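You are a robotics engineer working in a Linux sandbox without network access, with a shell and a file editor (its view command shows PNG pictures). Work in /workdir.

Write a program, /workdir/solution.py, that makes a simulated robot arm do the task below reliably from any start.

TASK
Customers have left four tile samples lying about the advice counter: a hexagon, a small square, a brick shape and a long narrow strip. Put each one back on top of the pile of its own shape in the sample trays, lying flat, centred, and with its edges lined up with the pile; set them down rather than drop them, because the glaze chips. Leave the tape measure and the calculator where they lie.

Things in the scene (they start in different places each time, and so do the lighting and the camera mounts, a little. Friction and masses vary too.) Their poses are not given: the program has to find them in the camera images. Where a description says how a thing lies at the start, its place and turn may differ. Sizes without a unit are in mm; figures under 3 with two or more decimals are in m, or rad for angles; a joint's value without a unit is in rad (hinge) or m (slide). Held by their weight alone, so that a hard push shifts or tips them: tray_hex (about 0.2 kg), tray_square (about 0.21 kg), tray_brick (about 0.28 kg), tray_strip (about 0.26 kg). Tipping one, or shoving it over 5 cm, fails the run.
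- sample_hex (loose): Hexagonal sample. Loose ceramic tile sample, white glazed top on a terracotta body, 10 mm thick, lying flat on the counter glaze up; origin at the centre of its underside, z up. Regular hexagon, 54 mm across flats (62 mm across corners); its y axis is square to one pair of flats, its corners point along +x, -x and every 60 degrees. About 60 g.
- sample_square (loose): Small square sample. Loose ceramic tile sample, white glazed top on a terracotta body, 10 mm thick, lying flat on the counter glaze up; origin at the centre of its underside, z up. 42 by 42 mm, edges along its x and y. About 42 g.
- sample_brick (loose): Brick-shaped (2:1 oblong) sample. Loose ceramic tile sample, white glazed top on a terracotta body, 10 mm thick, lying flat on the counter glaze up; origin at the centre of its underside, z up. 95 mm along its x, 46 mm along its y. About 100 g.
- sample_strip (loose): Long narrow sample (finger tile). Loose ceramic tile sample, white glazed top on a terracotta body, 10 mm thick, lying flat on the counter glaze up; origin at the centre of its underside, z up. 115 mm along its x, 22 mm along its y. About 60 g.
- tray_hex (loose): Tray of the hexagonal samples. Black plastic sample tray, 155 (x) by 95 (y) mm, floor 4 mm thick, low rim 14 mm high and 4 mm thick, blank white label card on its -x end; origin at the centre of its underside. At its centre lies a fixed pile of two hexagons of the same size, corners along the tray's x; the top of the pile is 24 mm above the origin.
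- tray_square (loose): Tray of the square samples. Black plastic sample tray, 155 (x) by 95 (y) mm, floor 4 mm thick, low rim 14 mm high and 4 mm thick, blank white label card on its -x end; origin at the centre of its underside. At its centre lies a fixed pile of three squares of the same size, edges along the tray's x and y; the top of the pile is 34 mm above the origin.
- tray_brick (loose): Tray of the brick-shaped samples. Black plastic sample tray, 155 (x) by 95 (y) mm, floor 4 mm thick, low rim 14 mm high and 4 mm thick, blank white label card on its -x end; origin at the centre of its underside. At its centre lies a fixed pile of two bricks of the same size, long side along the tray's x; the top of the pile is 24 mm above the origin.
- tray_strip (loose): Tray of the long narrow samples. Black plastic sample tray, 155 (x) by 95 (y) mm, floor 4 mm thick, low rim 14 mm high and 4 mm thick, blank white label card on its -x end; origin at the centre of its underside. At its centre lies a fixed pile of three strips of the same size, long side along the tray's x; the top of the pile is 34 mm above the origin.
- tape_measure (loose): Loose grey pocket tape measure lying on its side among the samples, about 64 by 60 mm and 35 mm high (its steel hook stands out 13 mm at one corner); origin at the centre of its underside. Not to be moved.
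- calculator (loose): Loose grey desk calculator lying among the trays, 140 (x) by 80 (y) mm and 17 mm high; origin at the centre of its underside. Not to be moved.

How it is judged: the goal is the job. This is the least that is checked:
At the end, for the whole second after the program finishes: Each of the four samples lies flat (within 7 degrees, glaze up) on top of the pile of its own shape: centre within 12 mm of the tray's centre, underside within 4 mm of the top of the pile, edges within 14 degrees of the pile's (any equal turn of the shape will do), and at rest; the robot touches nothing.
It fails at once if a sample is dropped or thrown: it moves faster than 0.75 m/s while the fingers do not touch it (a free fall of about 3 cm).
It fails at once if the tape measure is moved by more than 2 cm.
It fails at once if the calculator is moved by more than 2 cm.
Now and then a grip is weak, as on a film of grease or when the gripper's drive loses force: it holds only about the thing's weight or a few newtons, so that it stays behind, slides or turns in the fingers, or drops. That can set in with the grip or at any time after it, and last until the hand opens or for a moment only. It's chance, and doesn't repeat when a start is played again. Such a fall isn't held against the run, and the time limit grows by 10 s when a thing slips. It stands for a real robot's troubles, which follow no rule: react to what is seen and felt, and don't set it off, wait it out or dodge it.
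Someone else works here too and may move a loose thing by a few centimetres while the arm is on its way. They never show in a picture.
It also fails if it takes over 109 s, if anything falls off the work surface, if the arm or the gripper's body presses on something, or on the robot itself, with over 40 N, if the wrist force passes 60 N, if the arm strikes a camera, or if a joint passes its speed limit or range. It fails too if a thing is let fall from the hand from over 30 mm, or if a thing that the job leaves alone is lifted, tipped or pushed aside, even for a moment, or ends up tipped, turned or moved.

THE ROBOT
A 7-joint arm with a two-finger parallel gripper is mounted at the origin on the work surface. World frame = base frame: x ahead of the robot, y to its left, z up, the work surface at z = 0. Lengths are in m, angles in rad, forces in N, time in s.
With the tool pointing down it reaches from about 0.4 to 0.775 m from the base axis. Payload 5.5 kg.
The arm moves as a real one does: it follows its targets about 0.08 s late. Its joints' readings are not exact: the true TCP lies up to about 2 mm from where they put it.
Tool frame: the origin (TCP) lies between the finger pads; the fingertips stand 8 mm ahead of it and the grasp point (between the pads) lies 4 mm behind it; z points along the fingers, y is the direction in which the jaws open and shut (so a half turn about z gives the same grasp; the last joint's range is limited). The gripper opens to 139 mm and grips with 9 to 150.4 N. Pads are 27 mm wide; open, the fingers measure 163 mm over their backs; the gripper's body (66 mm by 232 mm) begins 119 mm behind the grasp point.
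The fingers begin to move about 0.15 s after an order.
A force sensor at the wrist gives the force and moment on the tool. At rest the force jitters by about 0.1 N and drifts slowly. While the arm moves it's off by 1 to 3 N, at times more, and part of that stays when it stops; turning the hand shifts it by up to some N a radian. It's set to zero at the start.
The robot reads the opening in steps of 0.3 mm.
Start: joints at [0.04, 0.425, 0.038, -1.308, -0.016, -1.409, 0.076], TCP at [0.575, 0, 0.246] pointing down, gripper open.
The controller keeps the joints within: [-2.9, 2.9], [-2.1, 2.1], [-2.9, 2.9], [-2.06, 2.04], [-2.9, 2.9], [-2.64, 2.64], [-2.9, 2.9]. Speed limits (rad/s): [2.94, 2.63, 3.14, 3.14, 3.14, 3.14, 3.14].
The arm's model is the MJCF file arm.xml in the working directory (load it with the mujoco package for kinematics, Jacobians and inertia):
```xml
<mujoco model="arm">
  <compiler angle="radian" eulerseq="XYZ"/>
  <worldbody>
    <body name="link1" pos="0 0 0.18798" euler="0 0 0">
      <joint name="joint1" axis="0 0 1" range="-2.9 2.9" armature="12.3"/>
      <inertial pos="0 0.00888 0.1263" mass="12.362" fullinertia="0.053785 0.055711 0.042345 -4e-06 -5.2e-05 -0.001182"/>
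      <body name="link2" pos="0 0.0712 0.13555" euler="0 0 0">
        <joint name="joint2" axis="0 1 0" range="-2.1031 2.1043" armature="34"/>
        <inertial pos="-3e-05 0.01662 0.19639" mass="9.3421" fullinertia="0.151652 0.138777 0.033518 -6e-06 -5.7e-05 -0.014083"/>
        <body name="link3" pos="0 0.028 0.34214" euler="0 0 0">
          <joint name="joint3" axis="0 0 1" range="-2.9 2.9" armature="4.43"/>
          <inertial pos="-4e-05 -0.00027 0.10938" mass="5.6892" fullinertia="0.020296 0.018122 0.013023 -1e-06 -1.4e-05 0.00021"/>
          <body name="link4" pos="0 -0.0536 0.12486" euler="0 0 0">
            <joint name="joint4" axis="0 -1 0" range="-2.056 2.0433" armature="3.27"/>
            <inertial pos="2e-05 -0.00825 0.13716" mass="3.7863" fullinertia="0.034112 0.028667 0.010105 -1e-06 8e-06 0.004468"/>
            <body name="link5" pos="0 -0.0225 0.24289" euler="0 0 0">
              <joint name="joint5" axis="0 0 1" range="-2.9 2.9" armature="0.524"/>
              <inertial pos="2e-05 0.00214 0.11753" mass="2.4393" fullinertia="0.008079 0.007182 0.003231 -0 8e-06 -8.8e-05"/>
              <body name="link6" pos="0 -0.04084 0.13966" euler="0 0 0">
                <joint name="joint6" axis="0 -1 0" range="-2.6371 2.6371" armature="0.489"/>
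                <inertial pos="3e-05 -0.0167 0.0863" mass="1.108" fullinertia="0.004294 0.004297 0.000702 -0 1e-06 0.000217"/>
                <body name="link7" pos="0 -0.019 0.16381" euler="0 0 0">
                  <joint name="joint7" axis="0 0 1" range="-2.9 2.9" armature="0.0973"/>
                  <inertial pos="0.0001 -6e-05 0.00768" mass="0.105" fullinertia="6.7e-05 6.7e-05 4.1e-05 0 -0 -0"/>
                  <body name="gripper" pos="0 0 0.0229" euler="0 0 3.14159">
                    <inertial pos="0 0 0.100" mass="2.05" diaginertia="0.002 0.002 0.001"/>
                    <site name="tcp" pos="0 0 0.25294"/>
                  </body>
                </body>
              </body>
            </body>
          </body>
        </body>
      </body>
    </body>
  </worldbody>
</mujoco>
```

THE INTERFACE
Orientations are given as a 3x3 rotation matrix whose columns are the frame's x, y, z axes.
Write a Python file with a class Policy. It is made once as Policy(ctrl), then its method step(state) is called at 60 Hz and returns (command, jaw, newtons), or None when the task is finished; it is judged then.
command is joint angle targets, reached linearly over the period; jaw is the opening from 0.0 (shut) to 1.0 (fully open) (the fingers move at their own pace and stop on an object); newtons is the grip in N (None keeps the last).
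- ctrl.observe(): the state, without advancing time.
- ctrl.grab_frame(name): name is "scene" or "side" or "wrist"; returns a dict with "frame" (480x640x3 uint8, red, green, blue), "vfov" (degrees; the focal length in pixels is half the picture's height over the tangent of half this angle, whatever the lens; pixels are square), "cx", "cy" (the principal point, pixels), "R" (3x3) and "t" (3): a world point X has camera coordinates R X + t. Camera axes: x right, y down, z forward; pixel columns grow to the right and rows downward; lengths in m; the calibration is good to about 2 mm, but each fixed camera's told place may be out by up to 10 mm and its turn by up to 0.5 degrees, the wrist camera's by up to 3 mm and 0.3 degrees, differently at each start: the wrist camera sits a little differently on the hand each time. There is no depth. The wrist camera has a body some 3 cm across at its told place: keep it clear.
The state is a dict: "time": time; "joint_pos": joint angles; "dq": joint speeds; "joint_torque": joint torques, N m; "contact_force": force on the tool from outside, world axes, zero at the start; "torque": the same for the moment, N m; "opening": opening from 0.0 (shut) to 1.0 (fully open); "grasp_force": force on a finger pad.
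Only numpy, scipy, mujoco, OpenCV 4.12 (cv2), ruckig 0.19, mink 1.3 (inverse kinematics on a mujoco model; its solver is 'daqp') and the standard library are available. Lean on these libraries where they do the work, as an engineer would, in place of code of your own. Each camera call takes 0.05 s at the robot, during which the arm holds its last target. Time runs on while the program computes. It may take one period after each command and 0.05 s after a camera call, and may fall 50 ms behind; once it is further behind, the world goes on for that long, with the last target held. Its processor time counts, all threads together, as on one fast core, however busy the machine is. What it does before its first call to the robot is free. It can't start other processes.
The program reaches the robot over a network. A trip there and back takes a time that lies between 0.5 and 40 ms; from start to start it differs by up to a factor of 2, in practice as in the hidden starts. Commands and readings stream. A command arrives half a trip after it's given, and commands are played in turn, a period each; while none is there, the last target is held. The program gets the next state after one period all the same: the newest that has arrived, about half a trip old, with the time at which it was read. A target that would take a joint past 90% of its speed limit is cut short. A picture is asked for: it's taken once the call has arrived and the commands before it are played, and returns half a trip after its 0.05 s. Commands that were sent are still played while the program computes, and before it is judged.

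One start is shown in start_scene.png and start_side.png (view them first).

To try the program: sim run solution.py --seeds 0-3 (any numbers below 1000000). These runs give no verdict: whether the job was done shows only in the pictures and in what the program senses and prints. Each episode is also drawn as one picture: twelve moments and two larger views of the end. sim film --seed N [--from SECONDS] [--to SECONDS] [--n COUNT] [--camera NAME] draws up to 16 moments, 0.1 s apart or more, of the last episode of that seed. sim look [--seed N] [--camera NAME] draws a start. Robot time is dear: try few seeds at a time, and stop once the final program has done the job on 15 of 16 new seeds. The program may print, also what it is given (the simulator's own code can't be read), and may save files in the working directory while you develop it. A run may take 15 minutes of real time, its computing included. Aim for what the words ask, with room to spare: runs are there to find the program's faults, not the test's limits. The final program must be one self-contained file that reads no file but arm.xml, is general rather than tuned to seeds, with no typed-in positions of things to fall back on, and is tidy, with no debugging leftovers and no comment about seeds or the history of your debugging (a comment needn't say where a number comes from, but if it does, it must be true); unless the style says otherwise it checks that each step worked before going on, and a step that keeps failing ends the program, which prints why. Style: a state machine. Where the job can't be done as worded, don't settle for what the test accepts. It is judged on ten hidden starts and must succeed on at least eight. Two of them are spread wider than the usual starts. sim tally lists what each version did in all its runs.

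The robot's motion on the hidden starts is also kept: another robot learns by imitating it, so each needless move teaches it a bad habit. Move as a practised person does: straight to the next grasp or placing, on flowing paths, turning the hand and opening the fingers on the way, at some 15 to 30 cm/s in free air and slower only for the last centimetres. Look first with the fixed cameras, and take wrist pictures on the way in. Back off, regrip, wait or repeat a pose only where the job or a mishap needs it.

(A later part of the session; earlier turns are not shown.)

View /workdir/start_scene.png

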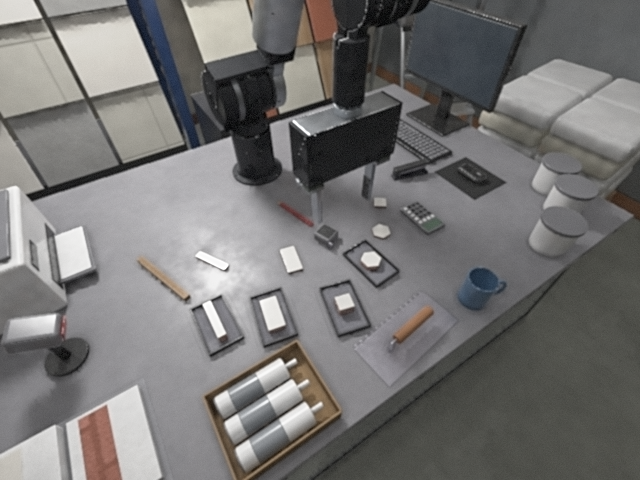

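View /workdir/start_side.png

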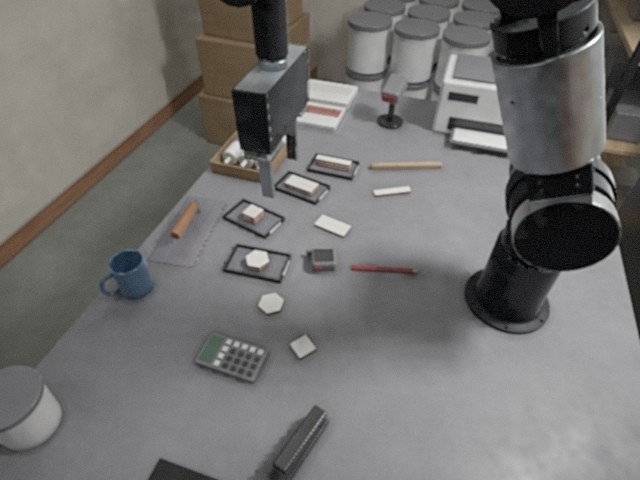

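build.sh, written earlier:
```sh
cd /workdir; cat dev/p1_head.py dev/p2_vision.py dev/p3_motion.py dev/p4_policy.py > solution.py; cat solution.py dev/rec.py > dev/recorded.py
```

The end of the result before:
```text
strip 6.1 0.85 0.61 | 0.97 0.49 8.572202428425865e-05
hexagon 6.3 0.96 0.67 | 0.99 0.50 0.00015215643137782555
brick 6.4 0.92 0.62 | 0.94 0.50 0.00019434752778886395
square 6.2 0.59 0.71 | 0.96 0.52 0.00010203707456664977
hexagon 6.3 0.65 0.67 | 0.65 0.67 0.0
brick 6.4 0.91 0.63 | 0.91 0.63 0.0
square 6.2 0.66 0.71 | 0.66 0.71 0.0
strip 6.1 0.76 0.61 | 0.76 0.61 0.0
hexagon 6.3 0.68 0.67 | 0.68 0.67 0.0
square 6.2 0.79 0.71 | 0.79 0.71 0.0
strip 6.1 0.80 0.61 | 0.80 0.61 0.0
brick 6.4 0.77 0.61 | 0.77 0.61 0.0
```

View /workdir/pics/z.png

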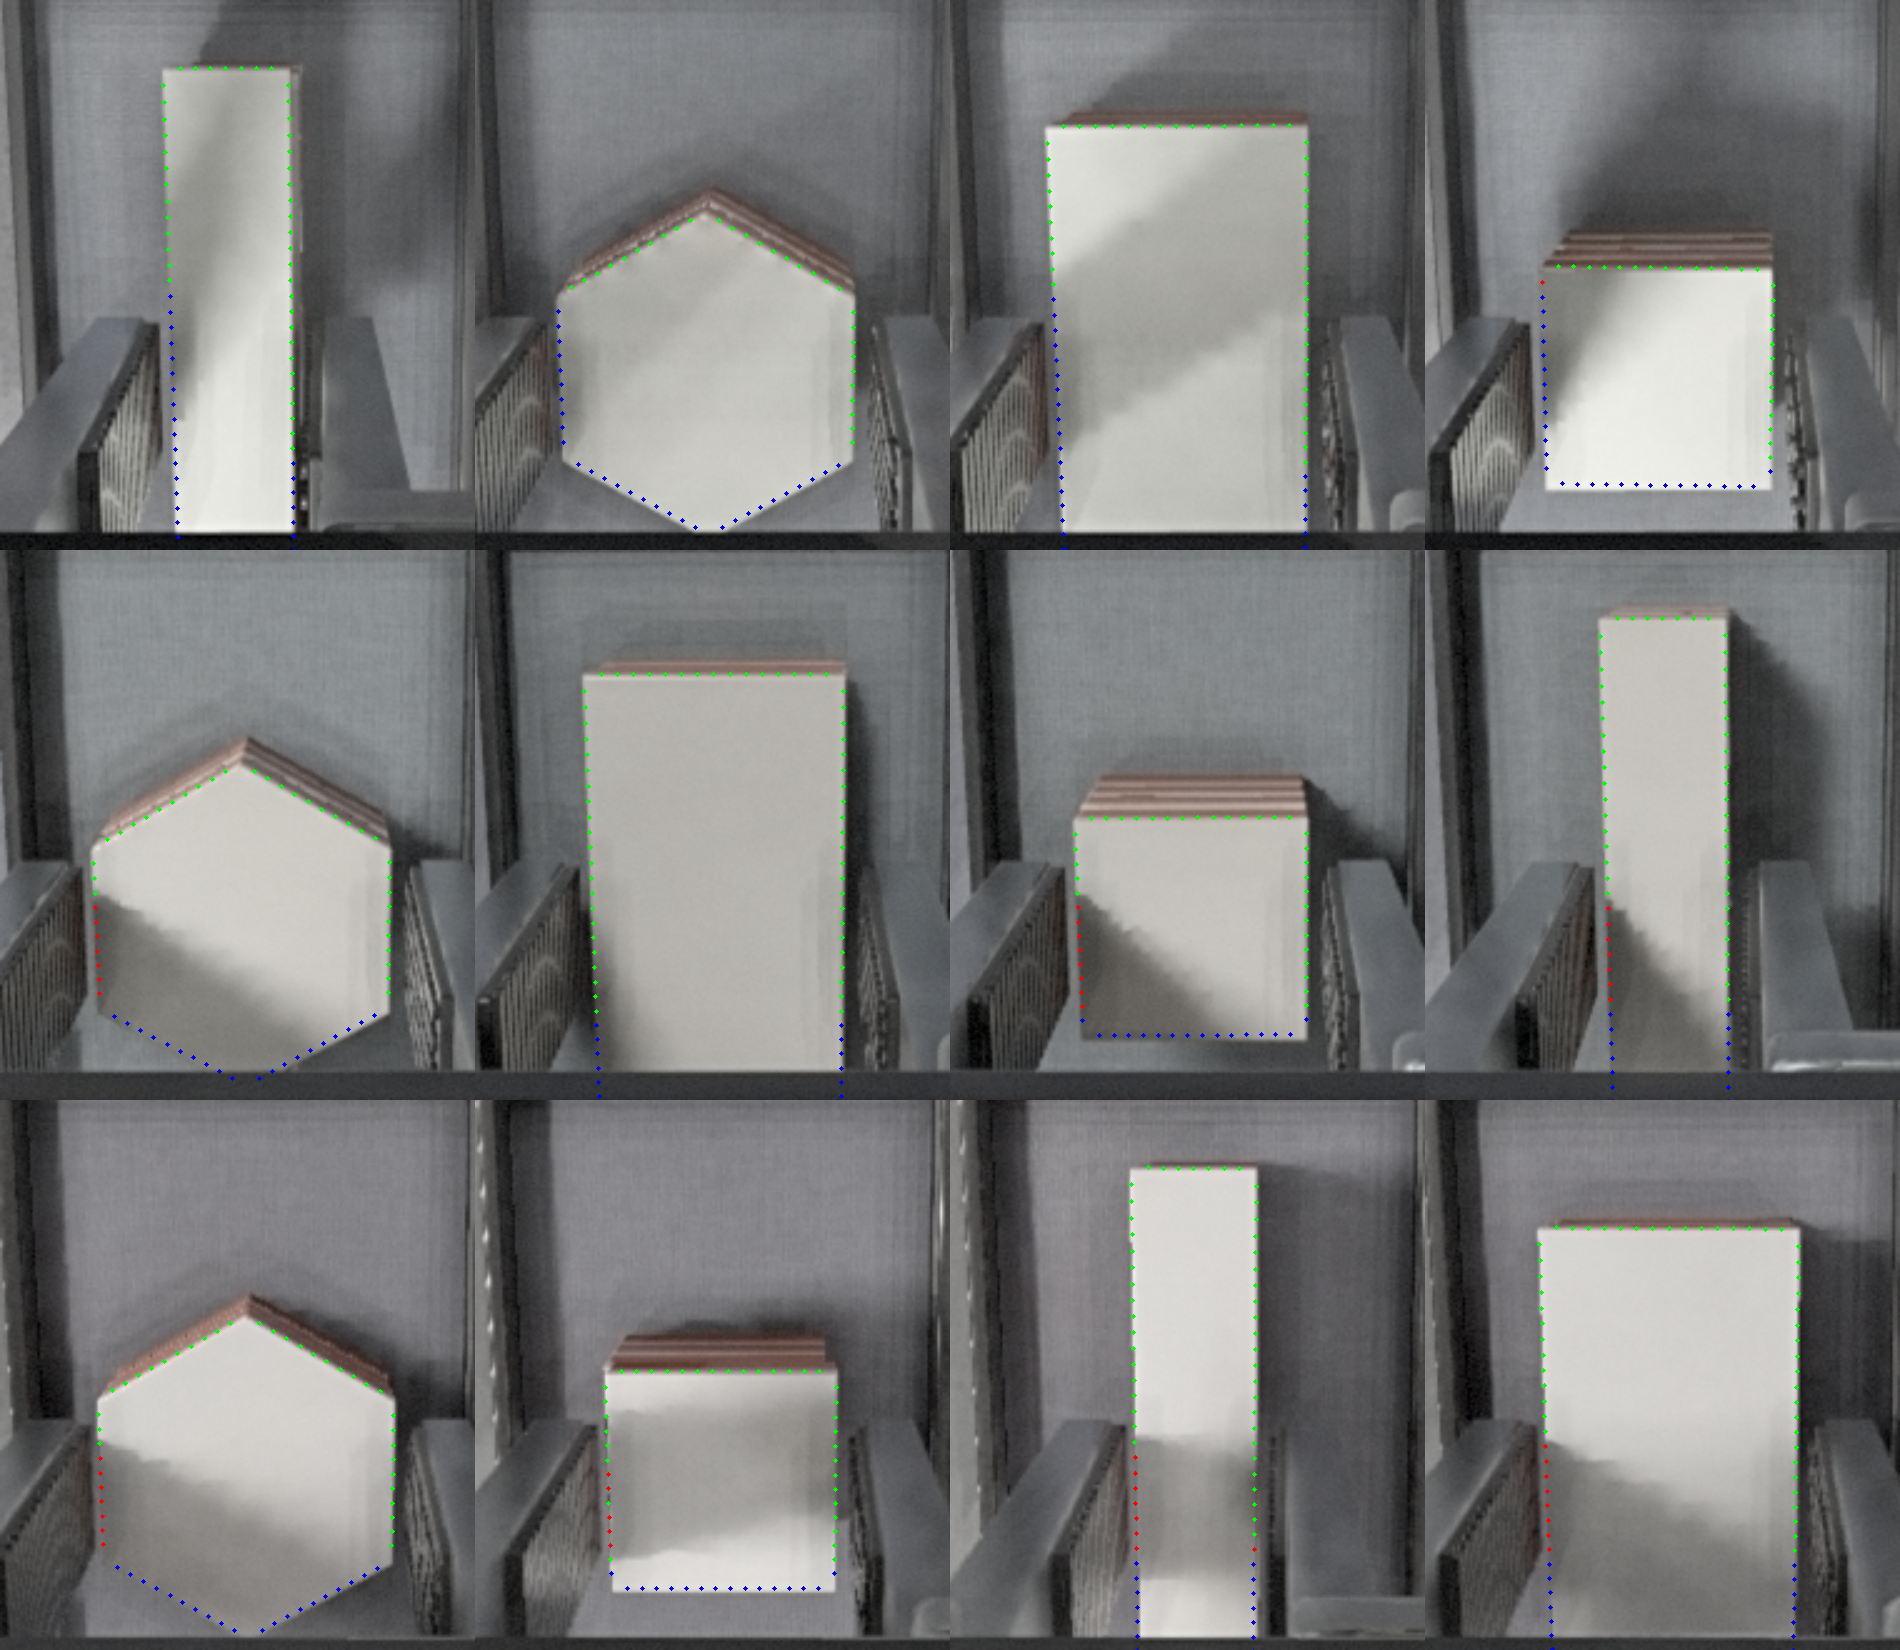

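```bash
cd /workdir; cat > dev/ed.py <<'E'
def edit(path, *pairs):
    s=open(path).read()
    for a,b in pairs:
        if isinstance(a,tuple):
            i=s.index(a[0]); j=s.index(a[1],i) if a[1] else len(s); s=s[:i]+b+s[j:]
        else:
            assert s.count(a)==1,(s.count(a),a); s=s.replace(a,b)
    open(path,'w').write(s)
E
python - <<'E'
import sys; sys.path.insert(0,'dev'); from ed import edit
edit('dev/p1_head.py',("from dataclasses import dataclass","from dataclasses import dataclass, replace"),
 ("MAX_TWIST, MAX_LEAN = 2.4, 0.55","INNER_RADIUS = 0.43  # paths that would come nearer to the base are bent outwards\nMAX_TWIST, MAX_LEAN = 2.3, 0.55"),
 ("TRAVEL_SPEED, TURN_SPEED, LIFT_SPEED = 0.29, 1.7, 0.20\nTOUCH_SPEED = 0.009","TRAVEL_SPEED, TURN_SPEED, LIFT_SPEED = 0.26, 1.7, 0.20\nFEEL_SPEED, TOUCH_SPEED = 0.014, 0.005"),
 ("CHECK_HEIGHT = 0.017  # above the placing, where the last wrist picture of a tray is taken","CHECK_HEIGHT = 0.026  # above the placing, where the wrist picture of a tray is taken"))
edit('dev/p2_vision.py',
 ("    weights: np.ndarray\n\n","    weights: np.ndarray\n    reversed_worth: float = 0.0  # what an edge counts for that gets lighter instead\n\n"),
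 ("PILE_EDGES = {","# Between the fingers, a sample in their shadow may be darker than what lies below.\nSHADED_EDGES = {shape: replace(edges, reversed_worth=0.5) for shape, edges in SAMPLE_EDGES.items()}\nPILE_EDGES = {"),
 ("        steps = steps[2:-2]\n","        drop, steps = np.maximum(drop, -edges.reversed_worth * drop), steps[2:-2]\n"),
 ("return Edges(points, RIM_EDGES.normals, RIM_EDGES.sides, RIM_EDGES.weights)","return replace(RIM_EDGES, points=points)"),
 (("def track_held","def find_fallen"),'''def track_held(view, shape, held):
    """The held sample's pose in the hand, which may have slid or turned about the jaws' axis, or None."""
    edges = SHADED_EDGES[shape]
    firm = view.fit(edges, view.hand @ held, FIRMLY_HELD, (8, 5, 3, 2))
    if firm.quality < 0.75:
        starts = [view.hand @ pose_at(z=0.005) @ leaning(0, pitch) @ pose_at(shift, 0, -0.005) @ held
                  for shift, pitch in itertools.product((0, -0.01, 0.01), (0, -0.25, 0.25, -0.5, 0.5))]
        fits = [view.fit(edges, start, LOOSELY_HELD, (10, 5, 3, 2)) for start in starts]
        loose = max(fits, key=lambda fit: fit.quality * (fit.seen > 0.3))
        if loose.quality > max(0.7, firm.quality + 0.15):
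            return inv(view.hand) @ loose.pose
    if firm.quality < 0.55:
        return None
    # The picture tells the height less well than the grip did.
    return pose_at(*((inv(view.hand) @ firm.pose)[:2, 3] - held[:2, 3])) @ held


'''))
edit('dev/p3_motion.py',
 (("def travel_axes","class Arm"),'''def travel_axes(hand):
    """x, y, the yaw as the last joint can reach it, and the lean."""
    x, y = hand[:2, 3]
    return np.array([x, y, np.arctan2(y, x) + twist_of(hand), *lean_of(hand)])


'''),
 ("        self.elbow = 0.0\n","        self.elbow = self.inner_radius = 0.0\n"),
 (("        radius, bearing, yaw, *lean","    def go_to_height"),'''        x, y, yaw, *lean = self.travel.position
        inside = max(0.0, self.inner_radius - np.hypot(x, y))
        outwards = 1 + inside ** 3 / (inside ** 2 + 0.03 ** 2) / np.hypot(x, y)
        return leaned_pose([outwards * x, outwards * y, self.z], yaw, lean)

    def travel_to(self, hand, speed=TRAVEL_SPEED):
        target, here = travel_axes(hand), self.hand[:2, 3]
        target[:2] *= np.clip(norm(target[:2]), *REACH) / norm(target[:2])
        self.travel.position[:2] = here
        self.inner_radius = min(INNER_RADIUS, norm(here), norm(target[:2]))
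        way = np.abs(target[:2] - here)
        share = np.maximum(way / max(norm(way), 1e-6), 0.7)
        self.travel.aim(target, [*(speed * share), TURN_SPEED, 0.8, 0.8],
                        [*(0.7 * share), 5, 3, 3], [*(6 * share), 35, 20, 20])

'''),
 ("        swing = -0.12 * np.logaddexp(0, (0.44 - self.travel.position[0]) / 0.015)\n","        hand = self.hand\n        swing = -0.12 * np.logaddexp(0, (0.44 - 0.3 * self.z - norm(hand[:2, 3])) / 0.015)\n"),
 ("from_matrix(self.hand @ TCP_IN_HAND)","from_matrix(hand @ TCP_IN_HAND)"))
edit('dev/p4_policy.py',
 ("    CARRY = auto()  # travel to the tray and take a wrist picture of the pile\n    ALIGN = auto()  # finish the travel\n    LOWER = auto()  # curve down and check sample and tray once more\n","    CARRY = auto()  # travel to the tray\n    LOWER = auto()  # curve down towards it and take a wrist picture of sample and pile\n"),
 ("State.CARRY, State.ALIGN, ","State.CARRY, "),
 ("        self.tray_seen = False\n",""),
 ("self.tray_seen, self.looks = False, 0","self.looks = 0"),
 ("return 0.006 if self.job.awkward else 0.002","return 0.005 if self.job.awkward or abs(self.held[2, 2]) < 0.998 else 0.001"),
 (("    def sight_tray","    def let_go"),""),
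 ("self.hand[2, 3] + 0.0003","self.hand[2, 3] + 0.0007"),
 ("0.11, 0.4, -2 * TOUCH_SPEED","0.11, 0.4, -FEEL_SPEED"),
 ("self.gripping[2, 3] + 0.015,","self.gripping[2, 3] + 0.012,"),
 ("- 0.001, 2 * TOUCH_SPEED)","- 0.001, FEEL_SPEED)"),
 (("    def carry(self)","    def touch(self)"),'''    def carry(self):
        arm = self.arm
        if arm.travel.time_left > 0.7 or arm.z < CARRY_HEIGHT - 0.015:
            return None
        arm.go_to_height(self.placing[2, 3] + CHECK_HEIGHT, end_speed=-0.07, duration=arm.travel.time_left - 0.33)
        return State.LOWER

    def lower(self):
        job, arm = self.job, self.arm
        if arm.height.time_left > 0:
            return None
        view, before = self.wrist_view(hide_fingers=False), self.placing
        self.looks += 1
        held = track_held(view, job.shape, self.held)
        if held is not None:
            self.held = held
        view.hide_fingers(self.opening, 0.004)
        view.hide(view.hand @ self.held, prism(job.shape.outline + 0.002 * np.sign(job.shape.outline), 0, THICKNESS))
        fit = track_tray(view, job.shape, job.tray)
        self.say(f"DBG held {held is not None and (held[:3, 3] * 1e3, np.degrees(lean_of(held)))} tray {fit and ((fit.pose - job.tray)[:2, 3] * 1e3, round(np.degrees(wrap(yaw_of(fit.pose) - yaw_of(job.tray))), 1), round(float(fit.quality), 2), round(float(fit.seen), 2))}")
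        if fit is None:
            if self.looks >= MAX_TRIES:
                return self.give_up(f"cannot make out the tray of the {job.shape.name}")
            # From higher up and further back, the pile shows ahead of the held sample.
            arm.travel_to(self.placing @ pose_at(-0.03 * self.looks))
            arm.go_to_height(min(CARRY_HEIGHT + 0.04 * self.looks, 0.2), duration=arm.travel.time_left)
            return None
        job.tray = fit.pose
        arm.travel_to(self.placing, 0.18)
        change = inv(before) @ self.placing
        if (norm(change[:3, 3]) > 0.012 or arm.z > self.placing[2, 3] + 2 * CHECK_HEIGHT) and self.looks < MAX_TRIES:
            self.say(f"the placing of the {job.shape.name} is corrected by {1000 * norm(change[:3, 3]):.0f} mm")
            arm.go_to_height(self.placing[2, 3] + CHECK_HEIGHT - 0.006, duration=arm.travel.time_left - 0.2)
            return None
        arm.go_to_height(self.placing[2, 3] + self.slack, 0.075, 0.22, -TOUCH_SPEED, arm.travel.time_left + 0.05)
        return State.SETTLE

    def settle(self):
        if self.bump > 12:
            return self.let_go()
        if self.arm.height.time_left > 0:
            return None
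        self.baseline = np.median(self.forces)
        self.arm.go_to_height(self.placing[2, 3] - self.slack - 0.002, max(TOUCH_SPEED, 2 * self.slack))
        return State.TOUCH

'''),
 (".fit(SAMPLE_EDGES[job.shape], goal, reaches=(10, 6, 3, 2))",".fit(SHADED_EDGES[job.shape], goal, reaches=(8, 5, 3, 2))"),
 (".fit(SAMPLE_EDGES[job.shape], job.sample)\n",".fit(SHADED_EDGES[job.shape], job.sample)\n"),
 ("fit.quality > 0.6 and job.is_seated","fit.quality > 0.55 and job.is_seated"),
 ("< self.slack + 0.003","< self.slack + 0.004"),
 ("    yaw_a, yaw_b = (np.arctan2(hand[1, 3], hand[0, 3]) + twist_of(hand) for hand in (a, b))\n    return max(gap(a, b) / TRAVEL_SPEED, abs(yaw_a - yaw_b) / TURN_SPEED) + 0.15 * abs(yaw_a - yaw_b)","    turn = abs(heading_of(a) - heading_of(b))\n    return max(gap(a, b) / TRAVEL_SPEED, turn / TURN_SPEED) + 0.15 * turn"),
 (("        fixed = self.fixed_views()\n        for job in self.jobs:\n            for view",None),'''        fixed = self.fixed_views()
        for job in self.jobs:
            if looks_disturbed(fixed, job.shape, job.tray):
                self.job, job.done = job, False
                job.sample = job.tray @ pose_at(z=job.shape.pile_top)
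                return self.retry("no longer seems to lie right on its pile", self.start_search)
        self.say("all four samples are on their piles")
        return State.DONE
'''))
edit('dev/p3_motion.py',(("def travel_axes","class Arm"),'''def heading_of(hand):
    """The hand's yaw, counted the way round that the last joint can go."""
    return np.arctan2(hand[1, 3], hand[0, 3]) + twist_of(hand)


def travel_axes(hand):
    return np.array([*hand[:2, 3], heading_of(hand), *lean_of(hand)])


'''))
edit('dev/p2_vision.py',("def clutter_around",'''def looks_disturbed(fixed, shape, tray):
    """Whether a fixed picture shows the tray, and none shows the sample squarely on its pile."""
    tray_in_sight = False
    for view in fixed:
        rim = view.fit(view.rim(tray), tray, reaches=(4, 3, 2, 2))
        top = view.fit(SAMPLE_EDGES[shape], tray @ pose_at(z=shape.pile_top), reaches=(4, 3, 2, 2))
        if top.quality > 0.7 and min(gap(top.pose, rim.pose), gap(top.pose, tray)) < 0.006:
            if abs(wrap(yaw_of(top.pose) - yaw_of(tray))) < 0.14:
                return False
        tray_in_sight |= rim.quality > 0.6 and top.seen > 0.9
    return tray_in_sight


def clutter_around'''))
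E
sh dev/build.sh; python dev/t2.py >/dev/null; sim run dev/recorded.py --seeds 4-9 | sed 's/np.float64//g; s/array//g'
```

```text
seed 4: ran (25.6 s, 0.8 s of it while the program computed)
  peaks (forces smoothed over 0.04 s; joint_speed as a share of its limit): {'wrist_N': 16.74, 'joint_speed': 0.54}
  printed:
      2.1 s  DBG sample (([0.9, 0.4]), (-0.4), 0.99, 1.0)
      4.2 s  DBG held (([ 0.2, -0.6, -3. ]), ([0., 0.])) tray (([ 0.7, -0.8]), (-1.6), 1.0, 0.6)
      5.3 s  DBG touch -0.4 9.4
      5.5 s  the hexagon is on its pile, 0.7 mm and 0.1 degrees off DBG 0.99
      7.1 s  DBG sample (([0.1, 1.4]), (-0.6), 1.0, 0.63)
      9.2 s  DBG held (([ 0.4, -0.5, -3. ]), ([0., 0.])) tray (([-0.7, -0.2]), (-0.6), 0.98, 0.6)
     10.2 s  DBG touch -0.3 5.5
     10.4 s  the brick is on its pile, 0.4 mm and 0.2 degrees off DBG 0.99
     11.9 s  DBG sample (([0.5, 1.4]), (0.0), 0.99, 1.0)
     15.4 s  DBG held (([ 1.1, -0.9, -3. ]), ([0., 0.])) tray (([1.5, 1.1]), (-0.5), 1.0, 0.61)
     16.5 s  DBG touch -0.2 10.1
     16.7 s  the square is on its pile, 0.8 mm and 0.2 degrees off DBG 0.95
     18.3 s  DBG sample (([-1. ,  6.1]), (-0.2), 0.99, 0.81)
     22.2 s  DBG held (([ 0.2, -0.6, -3. ]), ([0., 0.])) tray (([-0.5, -0.5]), (-1.0), 1.0, 0.62)
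     23.2 s  DBG touch -0.2 6.0
     23.4 s  the strip is on its pile, 0.5 mm and 0.3 degrees off DBG 0.98
     24.2 s  all four samples are on their piles
    data/run_1799220470885275580.pkl
seed 5: ran (25.87 s, 0.42 s of it while the program computed)
  peaks (forces smoothed over 0.04 s; joint_speed as a share of its limit): {'wrist_N': 16.41, 'joint_speed': 0.48}
  printed:
      2.1 s  DBG sample (([0.5, 0.4]), (0.2), 0.98, 1.0)
      4.5 s  DBG held (([ 0.1, -1.3, -3. ]), ([0., 0.])) tray (([ 0.1, -0.6]), (-0.3), 0.89, 0.79)
      5.5 s  DBG touch -0.4 3.2
      5.7 s  the square is on its pile, 0.2 mm and 0.7 degrees off DBG 0.66
      7.5 s  DBG sample (([-1.7, -0.7]), (-0.6), 0.99, 0.67)
     10.9 s  DBG held (([ 0.2, -1.3, -3. ]), ([0., 0.])) tray (([1.9, 0.1]), (-0.9), 0.97, 0.48)
     12.0 s  DBG touch -0.2 3.5
     12.2 s  the strip is on its pile, 0.4 mm and 0.1 degrees off DBG 0.84
     13.8 s  DBG sample (([0.7, 5.5]), (-0.5), 0.99, 0.84)
     17.6 s  DBG held (([ 0. , -1.1, -3. ]), ([0., 0.])) tray (([-0.1, -0.8]), (-0.5), 0.96, 0.5)
     18.6 s  DBG touch -0.2 9.8
     18.8 s  the brick is on its pile, 0.5 mm and 0.2 degrees off DBG 0.82
     20.3 s  DBG sample (([-0.6, -1.1]), (-1.6), 0.98, 1.0)
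     22.3 s  DBG held (([-0.1, -1.4, -3. ]), ([0., 0.])) tray (([-1.3, -2.6]), (-1.0), 0.97, 0.72)
     23.4 s  DBG touch -0.4 14.6
     23.6 s  the hexagon is on its pile, 0.7 mm and 0.4 degrees off DBG 0.72
     24.5 s  all four samples are on their piles
    data/run_1799220472007098636.pkl
seed 6: ran (23.38 s, 0.51 s of it while the program computed)
  peaks (forces smoothed over 0.04 s; joint_speed as a share of its limit): {'wrist_N': 16.97, 'joint_speed': 0.49}
  printed:
      1.8 s  DBG sample (([ 0.4, -1. ]), (-0.9), 0.95, 0.83)
      3.9 s  DBG held (([ 0.2, -1.1, -3. ]), ([0., 0.])) tray (([ 0.5, -0.2]), (-0.5), 0.98, 0.69)
      4.9 s  DBG touch -0.4 10.1
      5.1 s  the strip is on its pile, 0.4 mm and 0.2 degrees off DBG 0.92
      6.5 s  DBG sample (([0. , 0.4]), (0.3), 0.92, 0.78)
      8.7 s  DBG held (([ 0.4, -1.2, -3. ]), ([0., 0.])) tray (([-0.3, -0.5]), (-0.2), 0.97, 0.57)
      9.7 s  DBG touch -0.2 3.9
      9.9 s  the brick is on its pile, 0.1 mm and 0.1 degrees off DBG 0.72
     11.4 s  DBG sample (([-0.5,  3.2]), (-1.5), 0.88, 1.0)
     14.9 s  DBG held (([ 1.3, -1.2, -3. ]), ([0., 0.])) tray (([0.2, 0.4]), (-0.5), 1.0, 0.07)
     16.1 s  DBG touch -0.3 8.0
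     16.3 s  the hexagon is on its pile, 0.5 mm and 0.0 degrees off DBG 0.92
     18.0 s  DBG sample (([ 0.4, -1.1]), (0.4), 0.9, 1.0)
     20.0 s  DBG held (([ 1.2, -1.2, -3. ]), ([0., 0.])) tray (([ 1. , -1.7]), (-1.4), 0.93, 0.82)
     21.0 s  DBG touch -0.2 4.3
     21.2 s  the square is on its pile, 0.2 mm and 0.3 degrees off DBG 0.94
     22.0 s  all four samples are on their piles
    data/run_1799220468703029604.pkl
seed 7: ran (25.47 s, 0.4 s of it while the program computed)
  peaks (forces smoothed over 0.04 s; joint_speed as a share of its limit): {'wrist_N': 19.29, 'joint_speed': 0.59}
  printed:
      1.7 s  DBG sample (([0.4, 0.2]), (-0.0), 0.94, 1.0)
      4.2 s  DBG held (([ 0.8,  0.2, -3. ]), ([0., 0.])) tray (([ 0.8, -0.1]), (-0.5), 0.99, 0.62)
      5.3 s  DBG touch -0.3 13.2
      5.5 s  the square is on its pile, 0.5 mm and 0.1 degrees off DBG 0.91
      7.1 s  DBG sample (([ 1.2, -2.1]), (-1.7), 0.93, 1.0)
     10.8 s  DBG held (([ 0.9,  0.3, -3. ]), ([0., 0.])) tray (([ 0.5, -0.8]), (0.4), 0.96, 0.53)
     11.8 s  DBG touch -0.4 9.5
     12.0 s  the hexagon is on its pile, 0.3 mm and 0.3 degrees off DBG 0.76
     13.3 s  DBG sample (([ 1.5, -1.2]), (-0.1), 0.97, 0.83)
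     16.3 s  DBG held (([ 0. ,  0.5, -3. ]), ([0., 0.])) tray (([1.1, 0. ]), (0.1), 0.91, 0.7)
     17.3 s  DBG touch -0.4 16.0
     17.5 s  the strip is on its pile, 0.6 mm and 0.1 degrees off DBG 0.89
     19.0 s  DBG sample (([0.8, 0.6]), (0.0), 0.97, 0.8)
     21.3 s  DBG held (([ 7.2,  0.3, -2.3]), ([ -0. , -15.9])) tray (([ 0.9, -0.6]), (0.3), 0.99, 0.4)
     23.0 s  DBG touch -1.7 15.5
     23.2 s  the brick is on its pile, 3.5 mm and 0.2 degrees off DBG 0.78
     24.1 s  all four samples are on their piles
    data/run_1799220469255710382.pkl
seed 8: ran (24.77 s, 0.33 s of it while the program computed)
  peaks (forces smoothed over 0.04 s; joint_speed as a share of its limit): {'wrist_N': 18.77, 'joint_speed': 0.43}; upsets: ['sample_hex was moved 16 mm at 1.7 s']
  printed:
      1.6 s  DBG sample (([-0.1,  1.1]), (-0.5), 0.96, 0.66)
      4.5 s  DBG held (([ 0.6,  0.6, -3. ]), ([0., 0.])) tray (([ 1. , -2.3]), (0.1), 0.9, 0.67)
      5.5 s  DBG touch -0.2 15.1
      5.7 s  the strip is on its pile, 0.5 mm and 0.1 degrees off DBG 0.94
      7.3 s  DBG sample (([ 8.3, 13. ]), (-0.3), 0.96, 0.93)
      7.3 s  the hexagon has moved by 15 mm
      7.7 s  DBG sample (([0.1, 0. ]), (0.1), 0.93, 1.0)
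     11.4 s  DBG held (([ 0.8,  0.1, -3. ]), ([ 0., -0.])) tray (([-0.8,  2.8]), (0.9), 0.96, 0.45)
     12.5 s  DBG touch -0.5 12.7
     12.7 s  the hexagon is on its pile, 0.6 mm and 0.2 degrees off DBG 0.90
     14.3 s  DBG sample (([-2. , -0.5]), (0.7), 0.96, 1.0)
     16.4 s  DBG held (([ 1.9,  0.2, -3. ]), ([0., 0.])) tray (([ 0.8, -0.5]), (-0.2), 0.99, 0.75)
     17.5 s  DBG touch -0.3 13.1
     17.7 s  the square is on its pile, 0.3 mm and 0.2 degrees off DBG 0.69
     19.0 s  DBG sample (([-0.5,  0.7]), (-0.4), 0.96, 0.72)
     21.3 s  DBG held (([ 0.3,  0.4, -3. ]), ([0., 0.])) tray (([ 2. , -3.5]), (-0.3), 0.98, 0.62)
     22.3 s  DBG touch -0.3 10.6
     22.5 s  the brick is on its pile, 0.5 mm and 0.0 degrees off DBG 0.84
     23.4 s  all four samples are on their piles
    data/run_1799220507466792844.pkl
seed 9: ran (24.42 s, 0.49 s of it while the program computed)
  peaks (forces smoothed over 0.04 s; joint_speed as a share of its limit): {'wrist_N': 19.72, 'joint_speed': 0.63}; upsets: ['sample_hex was moved 22 mm at 1.5 s']
  printed:
      2.0 s  DBG sample (([-18.9,  -8. ]), (-0.9), 0.95, 0.77)
      2.0 s  the hexagon has moved by 21 mm
      2.5 s  DBG sample (([-0.3, -0.7]), (-0.3), 0.94, 0.93)
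      5.5 s  DBG held (([ 1.2, -1.8, -3. ]), ([0., 0.])) tray (([ 0.1, -4.1]), (-0.8), 0.84, 0.58)
      6.6 s  DBG touch -0.6 15.8
      6.8 s  the hexagon is on its pile, 0.4 mm and 0.2 degrees off DBG 0.61
      8.3 s  DBG sample (([-1.3,  1.2]), (-0.3), 0.97, 0.86)
     10.3 s  DBG held (([-1.3, -1.5, -3. ]), ([0., 0.])) tray (([ 1.6, -0.3]), (-0.9), 0.97, 0.44)
     11.3 s  DBG touch -0.4 6.2
     11.5 s  the strip is on its pile, 0.3 mm and 0.1 degrees off DBG 0.74
     12.8 s  DBG sample (([-3.1,  3. ]), (-0.9), 0.97, 0.74)
     15.2 s  DBG held (([ 0.8, -1.7, -3. ]), ([0., 0.])) tray (([2.8, 0.2]), (-0.7), 0.99, 0.46)
     16.3 s  DBG touch -0.2 15.7
     16.5 s  the brick is on its pile, 0.3 mm and 0.1 degrees off DBG 0.75
     17.8 s  DBG sample (([-1.5,  2.4]), (-0.9), 0.97, 1.0)
     21.0 s  DBG held (([ 0.7, -1.9, -3. ]), ([0., 0.])) tray (([-4.8, -5.7]), (-0.2), 0.93, 0.66)
     22.0 s  DBG touch -0.5 10.2
     22.2 s  the square is on its pile, 0.5 mm and 0.8 degrees off DBG 0.56
     23.0 s  all four samples are on their piles
    data/run_1799220507306639598.pkl
seed 4 drawn, picture: /workdir/pics/film_22_4.png
seed 5 drawn, picture: /workdir/pics/film_22_5.png
seed 6 drawn, picture: /workdir/pics/film_22_6.png
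seed 7 drawn, picture: /workdir/pics/film_22_7.png
seed 8 drawn, picture: /workdir/pics/film_22_8.png
seed 9 drawn, picture: /workdir/pics/film_22_9.png
6 run
```

```bash
cd /workdir; cat > dev/t3.py <<'E'
import sys,pickle,glob,numpy as np,cv2
sys.path.insert(0,'.'); from solution import *
rows=[]
for f in sorted(glob.glob('data/run_*'))[4:]:
    L=pickle.load(open(f,'rb')); A=Arm(); st=L['steps']
    w=[x for x in L['frames'] if x[1]=='wrist']; mount=inv(A.hand_at(st[0][0]['joint_pos']))@View(w[0][2]).pose
    for i,n,fr in w[1:]:
        if st[i-1][2] not in('RELEASE','LOWER'): continue
        sh=min(SHAPES,key=lambda s:abs(s.width-st[i-8][0]['opening']*.139))
        v=View(fr); v.hand=v.pose@inv(mount); v.hide_gripper_body()
        g=v.hand@pose_at(z=-.003); E=SHADED_EDGES[sh]; a=v.fit(E,g,FIRMLY_HELD if st[i-1][2]=='LOWER' else LYING_FLAT,reaches=(8,5,3,2))
        im=cv2.resize(v.rgb[130:360,180:390],None,fx=2.2,fy=2.2)
        o,c,vis,_=v.match(E,a.pose,3)
        for p,oo,cc,vv in zip(v.project(transform(a.pose,E.points)),o,c,vis): cv2.circle(im,tuple(((p-[180,130]+.5)*2.2).astype(int).tolist()),2,(0,0,255) if not vv else (0,255,0) if cc*np.exp(-.5*(oo/1.5)**2)>.6 else (255,0,0),-1)
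        cv2.putText(im,'%s %.2f %s'%(st[i-1][2],a.quality,f[-9:-4]),(5,20),0,.6,(255,255,0),2)
        rows.append((a.quality,im))
rows.sort(key=lambda r:r[0]); print([round(float(r[0]),2) for r in rows]); ims=[r[1] for r in rows]
cv2.imwrite('pics/z.png',np.vstack([np.hstack(ims[i:i+4]) for i in range(0,12,4)])[...,::-1])
E
python dev/t3.py; python dev/plot.py data/run_1799220507306639598.pkl 6 19
```

View /workdir/pics/z.png

View /workdir/pics/plot.png

```text
[0.53, 0.54, 0.59, 0.59, 0.62, 0.65, 0.68, 0.71, 0.73, 0.75, 0.75, 0.76, 0.77, 0.78, 0.78, 0.79, 0.79, 0.79, 0.81, 0.82, 0.83, 0.84, 0.84, 0.84, 0.84, 0.84, 0.85, 0.86, 0.86, 0.86, 0.86, 0.89, 0.9, 0.9, 0.91, 0.91, 0.91, 0.92, 0.92, 0.94, 0.94, 0.94, 0.95, 0.95, 0.96, 0.98, 0.99, 0.99]
slow steps [(0.0, 'LEAVE', 1.15), (2.0, 'SINK', 0.032)]
```

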